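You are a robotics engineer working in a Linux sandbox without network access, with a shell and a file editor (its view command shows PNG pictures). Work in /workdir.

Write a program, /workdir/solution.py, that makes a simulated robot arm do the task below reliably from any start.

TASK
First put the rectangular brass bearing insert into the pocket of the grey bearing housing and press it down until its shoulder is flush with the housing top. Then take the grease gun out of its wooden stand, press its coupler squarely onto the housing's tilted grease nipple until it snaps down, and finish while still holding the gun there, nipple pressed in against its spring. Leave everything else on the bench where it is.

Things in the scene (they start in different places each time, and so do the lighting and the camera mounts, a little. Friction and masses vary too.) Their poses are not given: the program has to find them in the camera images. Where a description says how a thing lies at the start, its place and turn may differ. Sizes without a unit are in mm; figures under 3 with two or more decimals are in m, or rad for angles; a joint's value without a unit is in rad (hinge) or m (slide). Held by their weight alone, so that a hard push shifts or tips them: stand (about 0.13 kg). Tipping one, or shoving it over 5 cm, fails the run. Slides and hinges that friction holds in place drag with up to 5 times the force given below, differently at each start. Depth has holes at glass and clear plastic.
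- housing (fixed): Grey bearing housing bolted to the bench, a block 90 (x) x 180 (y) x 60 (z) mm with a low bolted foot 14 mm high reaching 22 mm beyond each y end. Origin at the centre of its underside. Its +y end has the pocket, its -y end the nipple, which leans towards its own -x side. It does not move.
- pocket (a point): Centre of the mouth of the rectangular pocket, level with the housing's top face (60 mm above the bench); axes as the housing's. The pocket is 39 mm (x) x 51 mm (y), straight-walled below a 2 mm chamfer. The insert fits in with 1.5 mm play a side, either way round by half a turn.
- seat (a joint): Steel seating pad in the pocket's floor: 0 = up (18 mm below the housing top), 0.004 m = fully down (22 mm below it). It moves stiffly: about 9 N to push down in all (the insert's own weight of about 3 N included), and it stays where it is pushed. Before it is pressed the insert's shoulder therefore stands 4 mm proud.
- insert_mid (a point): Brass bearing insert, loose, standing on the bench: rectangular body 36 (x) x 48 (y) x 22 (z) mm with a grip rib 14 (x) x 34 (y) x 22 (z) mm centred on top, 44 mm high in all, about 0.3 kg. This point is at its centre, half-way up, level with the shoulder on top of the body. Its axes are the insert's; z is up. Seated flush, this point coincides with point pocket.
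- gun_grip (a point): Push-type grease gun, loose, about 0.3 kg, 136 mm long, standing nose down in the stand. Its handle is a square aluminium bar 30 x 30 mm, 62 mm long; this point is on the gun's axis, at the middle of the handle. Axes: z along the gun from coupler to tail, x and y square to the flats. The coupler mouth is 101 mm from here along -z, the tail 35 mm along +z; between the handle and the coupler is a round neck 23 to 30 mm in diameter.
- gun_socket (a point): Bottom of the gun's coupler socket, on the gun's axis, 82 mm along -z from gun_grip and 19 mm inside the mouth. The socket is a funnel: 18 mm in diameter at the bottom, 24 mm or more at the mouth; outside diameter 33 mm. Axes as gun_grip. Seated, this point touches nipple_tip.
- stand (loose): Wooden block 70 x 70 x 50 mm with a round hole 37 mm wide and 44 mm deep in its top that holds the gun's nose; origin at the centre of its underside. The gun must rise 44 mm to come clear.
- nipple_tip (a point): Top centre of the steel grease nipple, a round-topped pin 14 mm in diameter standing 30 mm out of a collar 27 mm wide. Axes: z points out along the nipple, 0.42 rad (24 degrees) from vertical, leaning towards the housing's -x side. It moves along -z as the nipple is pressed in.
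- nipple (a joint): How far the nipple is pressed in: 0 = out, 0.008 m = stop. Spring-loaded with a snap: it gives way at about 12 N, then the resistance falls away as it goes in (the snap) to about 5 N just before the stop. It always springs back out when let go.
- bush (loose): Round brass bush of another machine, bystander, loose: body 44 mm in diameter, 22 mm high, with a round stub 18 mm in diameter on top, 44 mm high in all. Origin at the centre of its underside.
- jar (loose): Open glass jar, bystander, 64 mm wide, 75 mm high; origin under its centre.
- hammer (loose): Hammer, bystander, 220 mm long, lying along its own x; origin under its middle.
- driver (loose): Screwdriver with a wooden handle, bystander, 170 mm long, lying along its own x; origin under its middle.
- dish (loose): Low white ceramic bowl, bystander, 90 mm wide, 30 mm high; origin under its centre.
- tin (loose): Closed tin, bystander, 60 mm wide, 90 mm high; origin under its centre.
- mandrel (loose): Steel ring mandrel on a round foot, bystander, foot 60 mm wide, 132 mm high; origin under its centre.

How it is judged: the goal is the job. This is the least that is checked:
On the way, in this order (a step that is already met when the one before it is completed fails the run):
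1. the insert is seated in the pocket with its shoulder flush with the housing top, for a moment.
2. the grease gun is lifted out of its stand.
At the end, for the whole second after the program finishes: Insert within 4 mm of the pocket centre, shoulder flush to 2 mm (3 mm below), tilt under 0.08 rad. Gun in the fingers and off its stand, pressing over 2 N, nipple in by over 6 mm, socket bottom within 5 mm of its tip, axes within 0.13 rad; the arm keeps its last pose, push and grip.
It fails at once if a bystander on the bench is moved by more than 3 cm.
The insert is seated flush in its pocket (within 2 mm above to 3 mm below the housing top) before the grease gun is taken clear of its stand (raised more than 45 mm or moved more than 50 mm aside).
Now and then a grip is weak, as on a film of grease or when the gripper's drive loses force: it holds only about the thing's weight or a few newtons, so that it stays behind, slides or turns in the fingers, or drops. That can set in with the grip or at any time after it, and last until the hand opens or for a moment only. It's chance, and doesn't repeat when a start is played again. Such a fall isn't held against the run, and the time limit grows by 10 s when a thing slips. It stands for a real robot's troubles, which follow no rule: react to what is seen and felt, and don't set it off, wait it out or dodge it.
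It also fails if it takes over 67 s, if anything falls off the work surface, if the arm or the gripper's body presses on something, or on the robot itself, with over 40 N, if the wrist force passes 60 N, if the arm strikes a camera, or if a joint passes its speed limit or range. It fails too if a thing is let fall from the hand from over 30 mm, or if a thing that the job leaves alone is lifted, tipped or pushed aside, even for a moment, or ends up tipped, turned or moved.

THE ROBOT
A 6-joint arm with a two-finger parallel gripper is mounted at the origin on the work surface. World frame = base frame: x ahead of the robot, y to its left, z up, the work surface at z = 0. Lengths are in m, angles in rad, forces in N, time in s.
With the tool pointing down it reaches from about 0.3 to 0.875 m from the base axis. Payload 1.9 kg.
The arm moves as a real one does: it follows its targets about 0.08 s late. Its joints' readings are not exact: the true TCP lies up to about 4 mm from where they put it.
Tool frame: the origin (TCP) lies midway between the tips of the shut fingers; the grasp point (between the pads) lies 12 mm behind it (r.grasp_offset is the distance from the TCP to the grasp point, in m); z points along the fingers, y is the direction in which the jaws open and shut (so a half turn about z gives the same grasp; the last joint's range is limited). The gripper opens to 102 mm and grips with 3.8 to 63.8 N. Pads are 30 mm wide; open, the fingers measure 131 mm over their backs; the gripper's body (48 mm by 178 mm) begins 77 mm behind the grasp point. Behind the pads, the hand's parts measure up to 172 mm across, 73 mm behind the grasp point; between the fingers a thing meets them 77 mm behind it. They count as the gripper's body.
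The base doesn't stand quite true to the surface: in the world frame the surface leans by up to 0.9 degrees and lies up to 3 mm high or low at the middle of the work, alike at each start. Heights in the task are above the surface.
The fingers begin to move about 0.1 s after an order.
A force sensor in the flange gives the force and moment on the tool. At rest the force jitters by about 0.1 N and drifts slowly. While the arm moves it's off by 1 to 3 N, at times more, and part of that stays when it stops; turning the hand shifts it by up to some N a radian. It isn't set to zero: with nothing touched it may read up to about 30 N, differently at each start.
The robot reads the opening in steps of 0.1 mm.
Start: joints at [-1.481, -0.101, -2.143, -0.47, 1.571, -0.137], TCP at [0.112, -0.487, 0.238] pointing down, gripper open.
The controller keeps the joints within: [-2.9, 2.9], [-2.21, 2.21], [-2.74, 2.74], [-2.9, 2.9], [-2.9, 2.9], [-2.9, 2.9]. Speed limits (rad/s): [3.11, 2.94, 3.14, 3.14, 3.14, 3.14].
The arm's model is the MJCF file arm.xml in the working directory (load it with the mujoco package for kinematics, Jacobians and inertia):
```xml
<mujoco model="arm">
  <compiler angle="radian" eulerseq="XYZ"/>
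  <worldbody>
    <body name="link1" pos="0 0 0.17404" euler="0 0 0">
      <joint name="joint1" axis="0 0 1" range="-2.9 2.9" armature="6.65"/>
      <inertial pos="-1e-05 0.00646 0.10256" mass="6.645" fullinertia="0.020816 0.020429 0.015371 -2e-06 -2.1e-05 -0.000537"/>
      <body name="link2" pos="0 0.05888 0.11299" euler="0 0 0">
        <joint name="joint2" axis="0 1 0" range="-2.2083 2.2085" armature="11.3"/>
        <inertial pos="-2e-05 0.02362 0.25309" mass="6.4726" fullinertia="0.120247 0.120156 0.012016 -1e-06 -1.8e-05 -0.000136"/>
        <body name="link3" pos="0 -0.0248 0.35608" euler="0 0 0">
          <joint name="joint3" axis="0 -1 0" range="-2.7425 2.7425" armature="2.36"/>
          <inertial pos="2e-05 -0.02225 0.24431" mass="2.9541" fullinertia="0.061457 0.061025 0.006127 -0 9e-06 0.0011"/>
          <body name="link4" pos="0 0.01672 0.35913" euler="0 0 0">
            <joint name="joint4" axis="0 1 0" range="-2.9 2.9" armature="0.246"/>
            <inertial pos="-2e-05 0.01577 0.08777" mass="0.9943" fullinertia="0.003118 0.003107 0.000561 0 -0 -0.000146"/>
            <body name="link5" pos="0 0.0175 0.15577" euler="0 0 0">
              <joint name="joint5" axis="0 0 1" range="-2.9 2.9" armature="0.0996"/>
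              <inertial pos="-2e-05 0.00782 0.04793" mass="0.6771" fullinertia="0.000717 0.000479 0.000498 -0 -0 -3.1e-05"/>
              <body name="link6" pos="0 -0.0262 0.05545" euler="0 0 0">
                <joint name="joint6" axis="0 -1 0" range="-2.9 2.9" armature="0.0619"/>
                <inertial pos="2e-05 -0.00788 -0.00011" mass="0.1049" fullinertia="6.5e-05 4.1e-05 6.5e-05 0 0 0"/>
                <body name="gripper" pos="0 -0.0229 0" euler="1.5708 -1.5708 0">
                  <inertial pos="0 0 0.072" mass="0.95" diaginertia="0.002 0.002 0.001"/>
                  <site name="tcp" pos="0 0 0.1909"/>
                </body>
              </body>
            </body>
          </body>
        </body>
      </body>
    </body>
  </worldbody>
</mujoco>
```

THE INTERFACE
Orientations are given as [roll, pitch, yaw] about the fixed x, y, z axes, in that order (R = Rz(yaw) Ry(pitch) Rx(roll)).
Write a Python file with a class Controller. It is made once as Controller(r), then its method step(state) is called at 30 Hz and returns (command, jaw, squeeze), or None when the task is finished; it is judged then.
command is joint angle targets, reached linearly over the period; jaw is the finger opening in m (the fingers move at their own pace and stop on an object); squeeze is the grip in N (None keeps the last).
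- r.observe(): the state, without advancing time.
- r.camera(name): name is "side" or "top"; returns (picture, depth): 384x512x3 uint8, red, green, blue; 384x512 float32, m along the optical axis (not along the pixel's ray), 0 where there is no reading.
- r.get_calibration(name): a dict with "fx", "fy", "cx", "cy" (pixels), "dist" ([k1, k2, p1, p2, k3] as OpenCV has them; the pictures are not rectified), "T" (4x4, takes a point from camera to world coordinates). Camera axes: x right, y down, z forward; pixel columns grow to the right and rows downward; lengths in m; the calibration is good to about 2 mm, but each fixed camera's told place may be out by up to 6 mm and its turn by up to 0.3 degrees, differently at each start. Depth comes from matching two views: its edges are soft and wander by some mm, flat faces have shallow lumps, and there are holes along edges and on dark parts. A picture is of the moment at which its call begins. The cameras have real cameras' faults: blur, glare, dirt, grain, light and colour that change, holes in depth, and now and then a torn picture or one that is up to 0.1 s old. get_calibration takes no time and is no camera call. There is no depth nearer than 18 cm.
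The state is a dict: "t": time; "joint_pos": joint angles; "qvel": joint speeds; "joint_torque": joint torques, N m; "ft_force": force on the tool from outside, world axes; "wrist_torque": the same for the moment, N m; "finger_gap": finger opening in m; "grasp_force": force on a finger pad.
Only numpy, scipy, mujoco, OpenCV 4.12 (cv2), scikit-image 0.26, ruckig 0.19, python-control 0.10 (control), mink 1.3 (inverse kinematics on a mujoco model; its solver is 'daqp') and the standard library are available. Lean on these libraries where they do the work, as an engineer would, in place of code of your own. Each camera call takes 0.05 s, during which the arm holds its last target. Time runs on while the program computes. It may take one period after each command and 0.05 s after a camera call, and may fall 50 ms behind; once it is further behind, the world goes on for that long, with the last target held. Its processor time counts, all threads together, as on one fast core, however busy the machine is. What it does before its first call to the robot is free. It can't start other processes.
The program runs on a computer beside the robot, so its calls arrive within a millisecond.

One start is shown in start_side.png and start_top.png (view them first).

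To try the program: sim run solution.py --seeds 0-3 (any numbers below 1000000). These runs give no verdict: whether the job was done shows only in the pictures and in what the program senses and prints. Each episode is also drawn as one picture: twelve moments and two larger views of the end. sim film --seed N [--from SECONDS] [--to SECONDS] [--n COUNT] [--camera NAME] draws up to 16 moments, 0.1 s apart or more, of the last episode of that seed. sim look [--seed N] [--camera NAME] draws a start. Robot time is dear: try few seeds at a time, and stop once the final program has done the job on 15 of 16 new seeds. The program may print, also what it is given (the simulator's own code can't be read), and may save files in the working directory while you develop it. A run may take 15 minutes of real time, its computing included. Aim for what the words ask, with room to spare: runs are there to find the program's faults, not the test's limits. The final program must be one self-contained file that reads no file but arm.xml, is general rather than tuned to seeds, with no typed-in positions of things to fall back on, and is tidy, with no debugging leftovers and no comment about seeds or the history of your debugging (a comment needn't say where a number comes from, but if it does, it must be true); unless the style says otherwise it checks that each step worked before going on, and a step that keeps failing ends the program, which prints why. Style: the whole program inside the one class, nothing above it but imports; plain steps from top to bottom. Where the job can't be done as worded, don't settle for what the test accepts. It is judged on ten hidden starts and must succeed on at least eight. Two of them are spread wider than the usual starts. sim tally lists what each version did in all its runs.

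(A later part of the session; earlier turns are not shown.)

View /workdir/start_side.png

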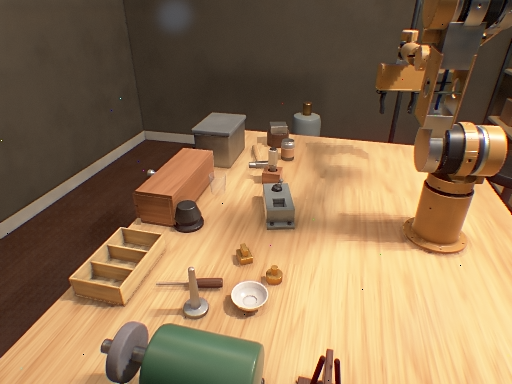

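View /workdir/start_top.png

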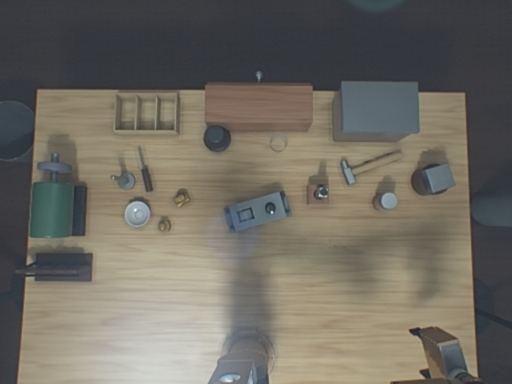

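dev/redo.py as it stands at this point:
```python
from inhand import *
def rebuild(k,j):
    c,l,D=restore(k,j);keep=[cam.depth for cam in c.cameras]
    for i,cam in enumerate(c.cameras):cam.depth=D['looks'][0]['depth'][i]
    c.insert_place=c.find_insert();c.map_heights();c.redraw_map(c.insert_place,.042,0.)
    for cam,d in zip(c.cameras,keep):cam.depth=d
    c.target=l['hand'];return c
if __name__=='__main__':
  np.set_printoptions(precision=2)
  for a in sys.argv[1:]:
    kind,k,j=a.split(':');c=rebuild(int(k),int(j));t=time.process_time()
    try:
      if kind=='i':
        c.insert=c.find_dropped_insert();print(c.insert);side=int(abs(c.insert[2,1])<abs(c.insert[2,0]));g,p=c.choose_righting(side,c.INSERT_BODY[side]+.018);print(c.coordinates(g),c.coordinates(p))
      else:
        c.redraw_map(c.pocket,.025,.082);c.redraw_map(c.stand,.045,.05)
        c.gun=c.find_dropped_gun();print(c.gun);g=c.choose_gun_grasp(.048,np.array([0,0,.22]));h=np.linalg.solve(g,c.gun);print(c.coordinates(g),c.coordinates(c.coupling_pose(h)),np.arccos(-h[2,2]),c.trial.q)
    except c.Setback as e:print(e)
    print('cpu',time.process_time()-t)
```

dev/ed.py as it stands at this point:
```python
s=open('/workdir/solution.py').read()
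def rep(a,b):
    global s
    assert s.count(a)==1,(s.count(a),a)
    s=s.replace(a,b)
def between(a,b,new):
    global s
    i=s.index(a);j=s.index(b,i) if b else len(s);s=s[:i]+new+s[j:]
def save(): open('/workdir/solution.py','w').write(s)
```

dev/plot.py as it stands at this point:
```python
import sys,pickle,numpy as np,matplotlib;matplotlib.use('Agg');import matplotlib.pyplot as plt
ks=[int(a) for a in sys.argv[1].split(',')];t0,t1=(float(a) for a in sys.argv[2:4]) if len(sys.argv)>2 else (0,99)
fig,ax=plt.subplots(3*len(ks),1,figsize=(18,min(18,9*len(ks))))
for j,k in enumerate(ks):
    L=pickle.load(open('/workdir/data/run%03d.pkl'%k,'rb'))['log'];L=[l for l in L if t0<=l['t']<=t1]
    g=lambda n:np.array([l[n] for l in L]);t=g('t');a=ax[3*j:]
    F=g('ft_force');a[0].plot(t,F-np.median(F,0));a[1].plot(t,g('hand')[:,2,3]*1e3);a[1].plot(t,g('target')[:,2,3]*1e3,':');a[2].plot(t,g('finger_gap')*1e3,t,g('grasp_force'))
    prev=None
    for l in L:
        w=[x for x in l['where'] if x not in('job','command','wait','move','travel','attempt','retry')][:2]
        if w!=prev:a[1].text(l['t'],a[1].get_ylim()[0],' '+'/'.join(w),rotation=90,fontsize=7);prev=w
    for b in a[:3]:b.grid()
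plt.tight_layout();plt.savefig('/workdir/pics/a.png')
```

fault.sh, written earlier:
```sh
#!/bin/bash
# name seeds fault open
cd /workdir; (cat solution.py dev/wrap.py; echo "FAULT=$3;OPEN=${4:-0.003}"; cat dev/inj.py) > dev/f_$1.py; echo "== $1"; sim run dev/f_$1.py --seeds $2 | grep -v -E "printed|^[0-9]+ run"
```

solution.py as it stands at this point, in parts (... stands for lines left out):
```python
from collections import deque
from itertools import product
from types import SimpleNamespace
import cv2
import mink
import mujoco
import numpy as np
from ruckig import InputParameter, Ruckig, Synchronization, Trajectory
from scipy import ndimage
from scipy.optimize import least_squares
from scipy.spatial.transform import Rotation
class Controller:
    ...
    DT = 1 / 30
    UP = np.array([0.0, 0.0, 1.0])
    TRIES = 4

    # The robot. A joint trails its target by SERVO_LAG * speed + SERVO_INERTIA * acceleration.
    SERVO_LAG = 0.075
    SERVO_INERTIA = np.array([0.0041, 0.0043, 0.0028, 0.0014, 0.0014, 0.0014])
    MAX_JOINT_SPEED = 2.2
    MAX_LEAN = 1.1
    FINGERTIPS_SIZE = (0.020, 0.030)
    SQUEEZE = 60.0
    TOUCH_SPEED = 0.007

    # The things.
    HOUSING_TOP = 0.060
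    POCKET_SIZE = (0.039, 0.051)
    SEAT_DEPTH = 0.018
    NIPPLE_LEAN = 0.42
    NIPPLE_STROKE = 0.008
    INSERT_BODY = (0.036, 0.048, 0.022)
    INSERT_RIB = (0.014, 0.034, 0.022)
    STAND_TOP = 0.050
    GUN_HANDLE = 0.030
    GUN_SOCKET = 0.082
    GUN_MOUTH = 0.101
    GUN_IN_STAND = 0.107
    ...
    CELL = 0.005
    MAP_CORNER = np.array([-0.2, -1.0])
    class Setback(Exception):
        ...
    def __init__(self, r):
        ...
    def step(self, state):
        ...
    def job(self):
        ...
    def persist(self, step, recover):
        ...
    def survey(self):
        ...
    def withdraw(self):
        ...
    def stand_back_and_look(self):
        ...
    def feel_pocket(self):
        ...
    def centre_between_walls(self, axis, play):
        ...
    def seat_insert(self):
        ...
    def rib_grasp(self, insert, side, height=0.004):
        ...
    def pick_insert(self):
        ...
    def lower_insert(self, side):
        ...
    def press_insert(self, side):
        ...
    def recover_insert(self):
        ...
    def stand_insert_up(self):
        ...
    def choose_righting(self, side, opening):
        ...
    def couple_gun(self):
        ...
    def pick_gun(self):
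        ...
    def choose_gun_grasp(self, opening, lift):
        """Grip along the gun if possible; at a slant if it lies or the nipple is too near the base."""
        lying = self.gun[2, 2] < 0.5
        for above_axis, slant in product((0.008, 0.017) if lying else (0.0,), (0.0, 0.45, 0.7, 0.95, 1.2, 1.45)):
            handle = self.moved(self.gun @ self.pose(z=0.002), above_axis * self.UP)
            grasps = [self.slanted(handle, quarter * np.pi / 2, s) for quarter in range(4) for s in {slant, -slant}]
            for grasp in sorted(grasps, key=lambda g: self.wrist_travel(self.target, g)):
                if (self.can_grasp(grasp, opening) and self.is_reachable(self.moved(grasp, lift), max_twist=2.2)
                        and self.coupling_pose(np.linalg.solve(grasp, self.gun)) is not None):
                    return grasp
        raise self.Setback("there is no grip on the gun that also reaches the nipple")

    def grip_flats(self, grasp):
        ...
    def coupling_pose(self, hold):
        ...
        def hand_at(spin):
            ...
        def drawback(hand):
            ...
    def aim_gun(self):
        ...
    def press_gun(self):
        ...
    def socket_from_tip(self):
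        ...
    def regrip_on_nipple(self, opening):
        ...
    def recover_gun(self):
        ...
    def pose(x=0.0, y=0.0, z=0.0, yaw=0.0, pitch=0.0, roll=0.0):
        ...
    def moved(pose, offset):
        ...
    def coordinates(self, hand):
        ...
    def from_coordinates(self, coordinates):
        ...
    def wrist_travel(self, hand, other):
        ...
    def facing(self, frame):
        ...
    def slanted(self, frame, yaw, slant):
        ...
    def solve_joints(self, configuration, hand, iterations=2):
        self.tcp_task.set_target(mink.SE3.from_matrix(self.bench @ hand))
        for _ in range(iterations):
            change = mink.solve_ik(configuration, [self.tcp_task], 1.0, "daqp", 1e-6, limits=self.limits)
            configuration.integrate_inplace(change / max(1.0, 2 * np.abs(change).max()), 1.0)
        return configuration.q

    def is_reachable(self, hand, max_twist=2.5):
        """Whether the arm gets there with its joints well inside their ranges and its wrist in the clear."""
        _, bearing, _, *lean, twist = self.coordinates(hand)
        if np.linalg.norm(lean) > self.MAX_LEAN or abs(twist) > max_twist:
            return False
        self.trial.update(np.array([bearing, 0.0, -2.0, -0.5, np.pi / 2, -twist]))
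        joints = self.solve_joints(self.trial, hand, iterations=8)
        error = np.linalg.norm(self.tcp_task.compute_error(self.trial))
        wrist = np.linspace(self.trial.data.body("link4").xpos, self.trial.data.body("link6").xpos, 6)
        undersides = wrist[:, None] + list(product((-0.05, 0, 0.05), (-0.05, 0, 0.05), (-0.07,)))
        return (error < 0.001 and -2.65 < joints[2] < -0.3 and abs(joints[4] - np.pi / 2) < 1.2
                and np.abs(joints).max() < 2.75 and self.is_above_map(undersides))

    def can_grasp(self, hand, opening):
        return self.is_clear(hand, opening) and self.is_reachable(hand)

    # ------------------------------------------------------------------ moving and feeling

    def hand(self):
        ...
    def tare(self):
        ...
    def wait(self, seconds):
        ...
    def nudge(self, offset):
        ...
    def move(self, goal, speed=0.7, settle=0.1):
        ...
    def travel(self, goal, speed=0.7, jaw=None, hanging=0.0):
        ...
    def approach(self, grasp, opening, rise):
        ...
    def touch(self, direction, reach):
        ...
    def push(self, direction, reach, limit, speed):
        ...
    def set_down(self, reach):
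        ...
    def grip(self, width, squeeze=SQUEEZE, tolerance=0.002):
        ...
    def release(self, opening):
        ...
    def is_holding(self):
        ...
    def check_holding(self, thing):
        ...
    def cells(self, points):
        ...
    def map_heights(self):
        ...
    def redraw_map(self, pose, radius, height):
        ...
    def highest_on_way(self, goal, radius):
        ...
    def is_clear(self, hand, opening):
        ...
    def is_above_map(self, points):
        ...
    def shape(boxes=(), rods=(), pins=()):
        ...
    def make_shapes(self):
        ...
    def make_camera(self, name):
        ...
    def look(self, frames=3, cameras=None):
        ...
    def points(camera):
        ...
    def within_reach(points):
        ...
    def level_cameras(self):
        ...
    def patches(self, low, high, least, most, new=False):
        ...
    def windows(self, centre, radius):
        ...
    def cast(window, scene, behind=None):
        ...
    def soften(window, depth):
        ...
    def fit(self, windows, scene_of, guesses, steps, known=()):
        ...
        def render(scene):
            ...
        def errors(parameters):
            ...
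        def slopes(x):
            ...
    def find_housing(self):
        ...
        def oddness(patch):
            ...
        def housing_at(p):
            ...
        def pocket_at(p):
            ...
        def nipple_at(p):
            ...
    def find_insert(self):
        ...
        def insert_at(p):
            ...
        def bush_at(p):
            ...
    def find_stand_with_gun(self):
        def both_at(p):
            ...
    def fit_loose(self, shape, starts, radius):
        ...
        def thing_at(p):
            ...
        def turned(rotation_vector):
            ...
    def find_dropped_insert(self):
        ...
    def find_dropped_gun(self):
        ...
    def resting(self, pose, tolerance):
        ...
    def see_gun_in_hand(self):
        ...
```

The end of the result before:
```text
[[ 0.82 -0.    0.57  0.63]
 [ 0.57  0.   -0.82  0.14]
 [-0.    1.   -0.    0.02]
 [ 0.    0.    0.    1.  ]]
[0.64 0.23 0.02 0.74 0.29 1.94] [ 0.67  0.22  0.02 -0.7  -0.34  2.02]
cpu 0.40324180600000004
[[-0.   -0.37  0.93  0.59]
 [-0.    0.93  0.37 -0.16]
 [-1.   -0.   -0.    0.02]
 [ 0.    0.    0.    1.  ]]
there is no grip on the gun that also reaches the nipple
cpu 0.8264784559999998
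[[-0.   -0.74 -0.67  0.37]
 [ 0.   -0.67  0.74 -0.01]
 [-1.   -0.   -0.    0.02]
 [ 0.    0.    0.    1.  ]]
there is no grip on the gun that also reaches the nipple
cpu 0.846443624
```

```bash
cd /workdir; cat > dev/dbg.py <<'E'
from redo import *
np.set_printoptions(precision=2)
for k in(21,22):
    c=rebuild(k,1);c.redraw_map(c.pocket,.025,.082);c.redraw_map(c.stand,.045,.05);c.gun=c.find_dropped_gun()
    for up in(.008,.017):
      for sl in(.7,.95,1.2,1.45):
        for q in range(4):
          for s in(sl,-sl):
            g=c.slanted(c.moved(c.gun@c.pose(z=.002),up*c.UP),q*np.pi/2,s)
            if g[2,2]>-.45:continue
            a=c.is_reachable(g);qq=c.trial.q;z4=c.trial.data.body('link4').xpos[2]
            print(k,up,s,c.coordinates(g)[2:],'clear',c.is_clear(g,.048),'reach',a,qq,round(z4,2),'lift',c.is_reachable(c.moved(g,.22*c.UP),2.2),c.trial.q[2].round(2),'couple',c.coupling_pose(np.linalg.solve(g,c.gun)) is not None)
E
OMP_NUM_THREADS=1 python dev/dbg.py
```

```text
21 0.008 -0.7 [ 0.02 -0.52  0.7   0.65] clear False reach True [-0.21  0.97 -1.09  0.3   1.13 -0.4 ] 0.32 lift True -0.77 couple True
21 0.008 0.7 [ 0.02 -0.52  0.7  -2.5 ] clear False reach True [-0.21  0.97 -1.09  0.3   1.13  2.74] 0.32 lift False -1.09 couple True
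21 0.008 -0.95 [ 0.02 -0.37  0.5   0.64] clear False reach True [-0.24  0.81 -1.42 -0.12  1.23 -0.52] 0.31 lift True -1.16 couple True
21 0.008 0.95 [ 0.02 -0.37  0.5  -2.5 ] clear False reach True [-0.24  0.81 -1.42 -0.12  1.23  2.62] 0.31 lift False -1.42 couple True
21 0.008 -1.2 [ 0.01 -0.22  0.3   0.64] clear False reach True [-0.28  0.71 -1.67 -0.5   1.35 -0.63] 0.3 lift True -1.46 couple False
21 0.008 1.2 [ 0.01 -0.22  0.3  -2.5 ] clear False reach False [ 0.1   0.48 -1.47  0.35  0.79  2.87] 0.47 lift False -1.47 couple True
21 0.008 -1.45 [ 0.01 -0.07  0.1   0.64] clear False reach True [-0.34  0.67 -1.87 -0.87  1.49 -0.71] 0.27 lift True -1.7 couple False
21 0.008 1.45 [ 0.01 -0.07  0.1  -2.5 ] clear False reach False [-0.34  0.27 -1.7  -0.3   1.49 -0.71] 0.49 lift False -1.7 couple True
21 0.017 -0.7 [ 0.03 -0.52  0.7   0.65] clear False reach True [-0.21  0.96 -1.08  0.31  1.13 -0.4 ] 0.33 lift True -0.75 couple True
21 0.017 0.7 [ 0.03 -0.52  0.7  -2.5 ] clear False reach True [-0.21  0.96 -1.08  0.31  1.13  2.74] 0.33 lift False -1.08 couple True
21 0.017 -0.95 [ 0.03 -0.37  0.5   0.64] clear False reach True [-0.24  0.79 -1.41 -0.1   1.23 -0.52] 0.32 lift True -1.14 couple True
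21 0.017 0.95 [ 0.03 -0.37  0.5  -2.5 ] clear False reach True [-0.24  0.79 -1.41 -0.1   1.23  2.62] 0.32 lift False -1.41 couple True
21 0.017 -1.2 [ 0.02 -0.22  0.3   0.64] clear True reach True [-0.28  0.69 -1.67 -0.48  1.35 -0.63] 0.31 lift True -1.44 couple False
21 0.017 1.2 [ 0.02 -0.22  0.3  -2.5 ] clear True reach False [ 0.11  0.5  -1.45  0.37  0.8   2.87] 0.47 lift False -1.45 couple True
21 0.017 -1.45 [ 0.02 -0.07  0.1   0.64] clear True reach True [-0.34  0.65 -1.87 -0.85  1.49 -0.71] 0.28 lift True -1.69 couple False
21 0.017 1.45 [ 0.02 -0.07  0.1  -2.5 ] clear True reach False [-0.34  0.26 -1.69 -0.28  1.49 -0.71] 0.5 lift False -1.69 couple True
22 0.008 -0.7 [ 0.02 -0.62 -0.61  2.34] clear True reach False [ 0.22  1.48 -2.46 -2.87  0.84 -2.28] 0.07 lift False -2.46 couple True
22 0.008 0.7 [ 0.02 -0.62 -0.61 -0.8 ] clear True reach False [ 0.22  1.48 -2.46 -2.87  0.84  0.86] 0.07 lift False -2.71 couple True
22 0.008 -0.95 [ 0.01 -0.45 -0.43  2.34] clear True reach False [ 0.09  1.27 -2.61 -2.71  1.09 -2.32] 0.13 lift False -2.61 couple True
22 0.008 0.95 [ 0.01 -0.45 -0.43 -0.8 ] clear True reach False [ 0.09  1.27 -2.61 -2.71  1.09  0.82] 0.13 lift False -2.71 couple True
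22 0.008 -1.2 [ 0.01 -0.27 -0.26  2.34] clear True reach False [-0.03  0.95 -2.71 -2.35  1.31 -2.38] 0.18 lift False -2.71 couple True
22 0.008 1.2 [ 0.01 -0.27 -0.26 -0.81] clear True reach False [-0.03  0.95 -2.71 -2.35  1.31  0.77] 0.18 lift False -2.69 couple True
22 0.008 -1.45 [ 0.01 -0.09 -0.08  2.33] clear True reach False [-0.14  0.58 -2.71 -1.8   1.49 -2.46] 0.23 lift False -2.71 couple False
22 0.008 1.45 [ 0.01 -0.09 -0.08 -0.81] clear True reach False [-0.14  0.58 -2.71 -1.8   1.49  0.69] 0.23 lift True -2.53 couple True
22 0.017 -0.7 [ 0.02 -0.62 -0.61  2.34] clear True reach False [ 0.22  1.45 -2.48 -2.87  0.84 -2.28] 0.08 lift False -2.48 couple True
22 0.017 0.7 [ 0.02 -0.62 -0.61 -0.8 ] clear True reach False [ 0.22  1.45 -2.48 -2.87  0.84  0.86] 0.08 lift False -2.71 couple True
22 0.017 -0.95 [ 0.02 -0.45 -0.43  2.34] clear True reach False [ 0.09  1.24 -2.63 -2.7   1.09 -2.32] 0.14 lift False -2.63 couple True
22 0.017 0.95 [ 0.02 -0.45 -0.43 -0.8 ] clear True reach False [ 0.09  1.24 -2.63 -2.7   1.09  0.82] 0.14 lift False -2.71 couple True
22 0.017 -1.2 [ 0.02 -0.27 -0.26  2.34] clear True reach False [-0.03  0.91 -2.71 -2.31  1.31 -2.38] 0.19 lift False -2.71 couple True
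22 0.017 1.2 [ 0.02 -0.27 -0.26 -0.81] clear True reach False [-0.03  0.91 -2.71 -2.31  1.31  0.77] 0.19 lift False -2.67 couple True
22 0.017 -1.45 [ 0.02 -0.09 -0.08  2.33] clear True reach False [-0.14  0.51 -2.71 -1.74  1.49 -2.45] 0.24 lift False -2.71 couple False
22 0.017 1.45 [ 0.02 -0.09 -0.08 -0.81] clear True reach False [-0.14  0.51 -2.71 -1.74  1.49  0.69] 0.24 lift True -2.51 couple True
```

```bash
cd /workdir; python - <<'E'
import sys;sys.path.insert(0,'dev')
from ed import *
between("    def is_reachable","    def can_grasp",'''    def is_reachable(self, hand, spare_twist=0.1):
        """Whether the arm gets there with its joints well inside their ranges and its wrist in the clear."""
        _, bearing, _, *lean, twist = self.coordinates(hand)
        if np.linalg.norm(lean) > self.MAX_LEAN or abs(twist) > 2.9 - spare_twist:
            return False
        self.trial.update(np.array([bearing, 0.4, -2.0, -0.8 + lean[1], np.pi / 2 + lean[0], -twist]))
        joints = self.solve_joints(self.trial, hand, iterations=8)
        error = np.linalg.norm(self.tcp_task.compute_error(self.trial))
        wrist = np.linspace(self.trial.data.body("link4").xpos, self.trial.data.body("link6").xpos, 6)
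        undersides = wrist[:, None] + list(product((-0.05, 0, 0.05), (-0.05, 0, 0.05), (-0.07,)))
        return (error < 0.001 and -2.67 < joints[2] < -0.3 and abs(joints[3]) < 2.7
                and abs(joints[4] - np.pi / 2) < 1.2 and abs(joints[5]) < 2.9 - spare_twist
                and self.is_above_map(undersides))

''')
rep('''        lying = self.gun[2, 2] < 0.5
        for above_axis, slant in product((0.008, 0.017) if lying else (0.0,), (0.0, 0.45, 0.7, 0.95, 1.2, 1.45)):
''','''        offsets, spare_twist = ((0.008, 0.017), 0.1) if self.gun[2, 2] < 0.5 else ((0.0,), 0.7)
        for above_axis, slant in product(offsets, (0.0, 0.45, 0.8, 1.0, 1.2, 1.4, 1.55)):
''')
rep("self.moved(grasp, lift), max_twist=2.2)","self.moved(grasp, lift), spare_twist)")
rep("MAX_LEAN = 1.1","MAX_LEAN = 1.2")
save()
E
cat > dev/mc.py <<'E'
from redo import *
np.set_printoptions(precision=2)
rng=np.random.default_rng(0)
for k in(21,22,16):
    c=rebuild(k,1);c.redraw_map(c.pocket,.025,.082);c.redraw_map(c.stand,.045,.05);ok=0;n=0;T=[];sl=[]
    while n<30:
        p=c.stand[:2,3]+rng.random()*(c.nipple[:2,3]-c.stand[:2,3])+rng.normal(0,.07,2);c.gun=c.pose(*p,.016,rng.uniform(0,6.3),np.pi/2)
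        pts=np.array([(c.gun@[x,y,z,1])[:3] for x in(0,) for y in(-.015,.015) for z in np.linspace(-.1,.035,9)])
        if not c.is_above_map(pts-[0,0,.005]):continue
        n+=1;t=time.process_time()
        try:g=c.choose_gun_grasp(.048,np.array([0,0,.22]));ok+=1;sl.append(np.arccos(-np.linalg.solve(g,c.gun)[2,2]))
        except c.Setback:print('  fail r %.2f'%np.hypot(*p),c.gun[:2,2],'hmax',max(c.heights[c.cells((c.gun@[0,y,0,1])[:3])] for y in(-.04,-.03,.03,.04)).round(3))
        T.append(time.process_time()-t)
    print(k,ok,n,np.mean(T),max(T),np.unique(np.round(sl,2),return_counts=True))
E
OMP_NUM_THREADS=1 python dev/redo.py i:19:1 g:21:1 g:22:1;OMP_NUM_THREADS=1 python dev/mc.py
```

```text
[[ 0.82 -0.    0.57  0.63]
 [ 0.57  0.   -0.82  0.14]
 [-0.    1.   -0.    0.02]
 [ 0.    0.    0.    1.  ]]
[0.64 0.23 0.02 0.74 0.29 1.94] [ 0.67  0.22  0.02 -0.7  -0.34  2.02]
cpu 0.41726375299999985
[[-0.   -0.37  0.93  0.59]
 [-0.    0.93  0.37 -0.16]
 [-1.   -0.   -0.    0.02]
 [ 0.    0.    0.    1.  ]]
[ 0.62 -0.26  0.01 -0.01  0.02 -2.5 ] [ 0.56 -0.07  0.18  0.28  1.1  -0.25] 1.55 [-0.23  1.14 -0.39  1.18  1.65  0.04]
cpu 0.809759106
[[-0.   -0.74 -0.67  0.37]
 [ 0.   -0.67  0.74 -0.01]
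 [-1.   -0.   -0.    0.02]
 [ 0.    0.    0.    1.  ]]
there is no grip on the gun that also reaches the nipple
cpu 0.8771704520000001
  fail r 0.61 [-0.59 -0.81] hmax 0.001
  fail r 0.53 [-0.37  0.93] hmax 0.05
21 28 30 0.0414718015666667 0.0653010140000001 (array([0.45, 0.8 , 1.  , 1.4 ]), array([ 2, 18,  7,  1]))
  fail r 0.68 [-0.44 -0.9 ] hmax 0.075
  fail r 0.68 [-0.16  0.99] hmax 0.075
  fail r 0.60 [ 0.86 -0.51] hmax 0.05
22 27 30 0.050880001466666665 0.09332851000000009 (array([0.45, 0.8 , 1.  , 1.2 , 1.4 , 1.55]), array([ 1,  6, 11,  4,  3,  2]))
  fail r 0.32 [-0.69  0.72] hmax 0.001
  fail r 0.42 [-0.04 -1.  ] hmax 0.05
  fail r 0.38 [-0.94 -0.33] hmax 0.005
  fail r 0.35 [-0.98  0.19] hmax 0.002
  fail r 0.29 [-0.96  0.28] hmax 0.003
16 25 30 0.05368412116666663 0.10635851599999935 (array([0.45, 0.8 , 1.  , 1.2 , 1.4 ]), array([ 3, 11,  9,  1,  1]))
```

```bash
cd /workdir; python - <<'E'
import sys;sys.path.insert(0,'dev')
from ed import *
rep('''        offsets, spare_twist = ((0.008, 0.017), 0.1) if self.gun[2, 2] < 0.5 else ((0.0,), 0.7)
        for above_axis, slant in product(offsets, (0.0, 0.45, 0.8, 1.0, 1.2, 1.4, 1.55)):
''','''        if self.gun[2, 2] > 0.5:
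            choices, spare_twist = product((0.0,), (0.0, 0.45, 0.8)), 0.7
        else:
            choices, spare_twist = product((0.008, 0.017), (0.95, 0.8, 1.2, 1.4, 1.55)), 0.1
        for above_axis, slant in choices:
''')
save()
E
dev/fault.sh insdrop 20-20 "('lower_insert',1.2,'open',0.25)" 0.002; dev/fault.sh gundrop 23-25 "('aim_gun',0.35,'open',0.35)" 0.004
```

```text
== insdrop
seed 20: ran (57.99 s, 0.78 s of it while the program computed)
  peaks (forces smoothed over 0.04 s; joint_speed as a share of its limit): {'wrist_N': 23.72, 'joint_speed': 0.64}
     grip 34.3 grip 13.8 [fault at 21.6, hand [625.  47. 111.] ]
    Trying again: the insert slipped out of the fingers.
     insert at [614. 151.  18.] [-0. -0.  1.]
     grip 34.0 grip 13.8 grip 33.7 grip 35.9 grip 31.0 nose seen-held [1.9 0.  0.1]
     t 56.6 socket [-0.  -0.7 -8.6] axis 0.004 slant 0.00 gap 31.0 F 18.4
    Done: the insert is flush and the gun is holding the nipple in.
    log 23
seed 20 drawn, picture: /workdir/pics/film_37_20.png
== gundrop
seed 23: ran (50.87 s, 0.85 s of it while the program computed)
  peaks (forces smoothed over 0.04 s; joint_speed as a share of its limit): {'wrist_N': 16.18, 'joint_speed': 0.67}
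     grip 34.0 grip 13.7 grip 32.0 [fault at 32.8, hand [ 433. -268.  225.] ]
    Trying again: the gun slipped out of the fingers.
     gun at [ 591. -187.   15.] [0.94 0.34 0.  ] [-1. -0.]
     grip 29.8 nose seen-held [ 3.5  0.  -1.6]
     t 49.5 socket [ -0.3  -0.2 -11.4] axis 0.001 slant 0.95 gap 29.8 F 19.6
    Done: the insert is flush and the gun is holding the nipple in.
    log 24
seed 24: ran (51.27 s, 1.08 s of it while the program computed)
  peaks (forces smoothed over 0.04 s; joint_speed as a share of its limit): {'wrist_N': 17.14, 'joint_speed': 0.65}
     grip 34.0 grip 13.8 grip 30.9 [fault at 32.6, hand [ 571. -215.  225.] ]
    Trying again: the gun slipped out of the fingers.
     gun at [669. -72.  15.] [0.73 0.68 0.  ] [-1. -0.]
     grip 29.6 nose seen-held [-2.1  0.  -3.1]
     t 50.0 socket [  0.4   0.  -10.8] axis 0.000 slant 1.40 gap 29.6 F 18.3
    Done: the insert is flush and the gun is holding the nipple in.
    log 26
seed 25: ran (43.71 s, 1.38 s of it while the program computed)
  peaks (forces smoothed over 0.04 s; joint_speed as a share of its limit): {'wrist_N': 29.54, 'joint_speed': 0.64}
     grip 34.0 grip 13.7 grip 36.4 grip 30.7 [fault at 33.9, hand [ 386. -194.  227.] ]
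    Trying again: the gun slipped out of the fingers.
     gun at [ 289. -112.   14.] [-0.91  0.41  0.  ] [-1. -0.]
    Trying again: there is no grip on the gun that also reaches the nipple.
     gun at [ 288. -111.   15.] [-0.91  0.41  0.  ] [-1.  0.]
    Trying again: there is no grip on the gun that also reaches the nipple.
     gun at [ 288. -111.   14.] [-0.91  0.41  0.  ] [-1.  0.]
    Stopped: there is no grip on the gun that also reaches the nipple.
    log 25
seed 23 drawn, picture: /workdir/pics/film_40_23.png
seed 24 drawn, picture: /workdir/pics/film_40_24.png
seed 25 drawn, picture: /workdir/pics/film_40_25.png
```

View /workdir/pics/film_40_24.png

```bash
cd /workdir; python dev/plot.py 23,26 18 60
```

View /workdir/pics/a.png

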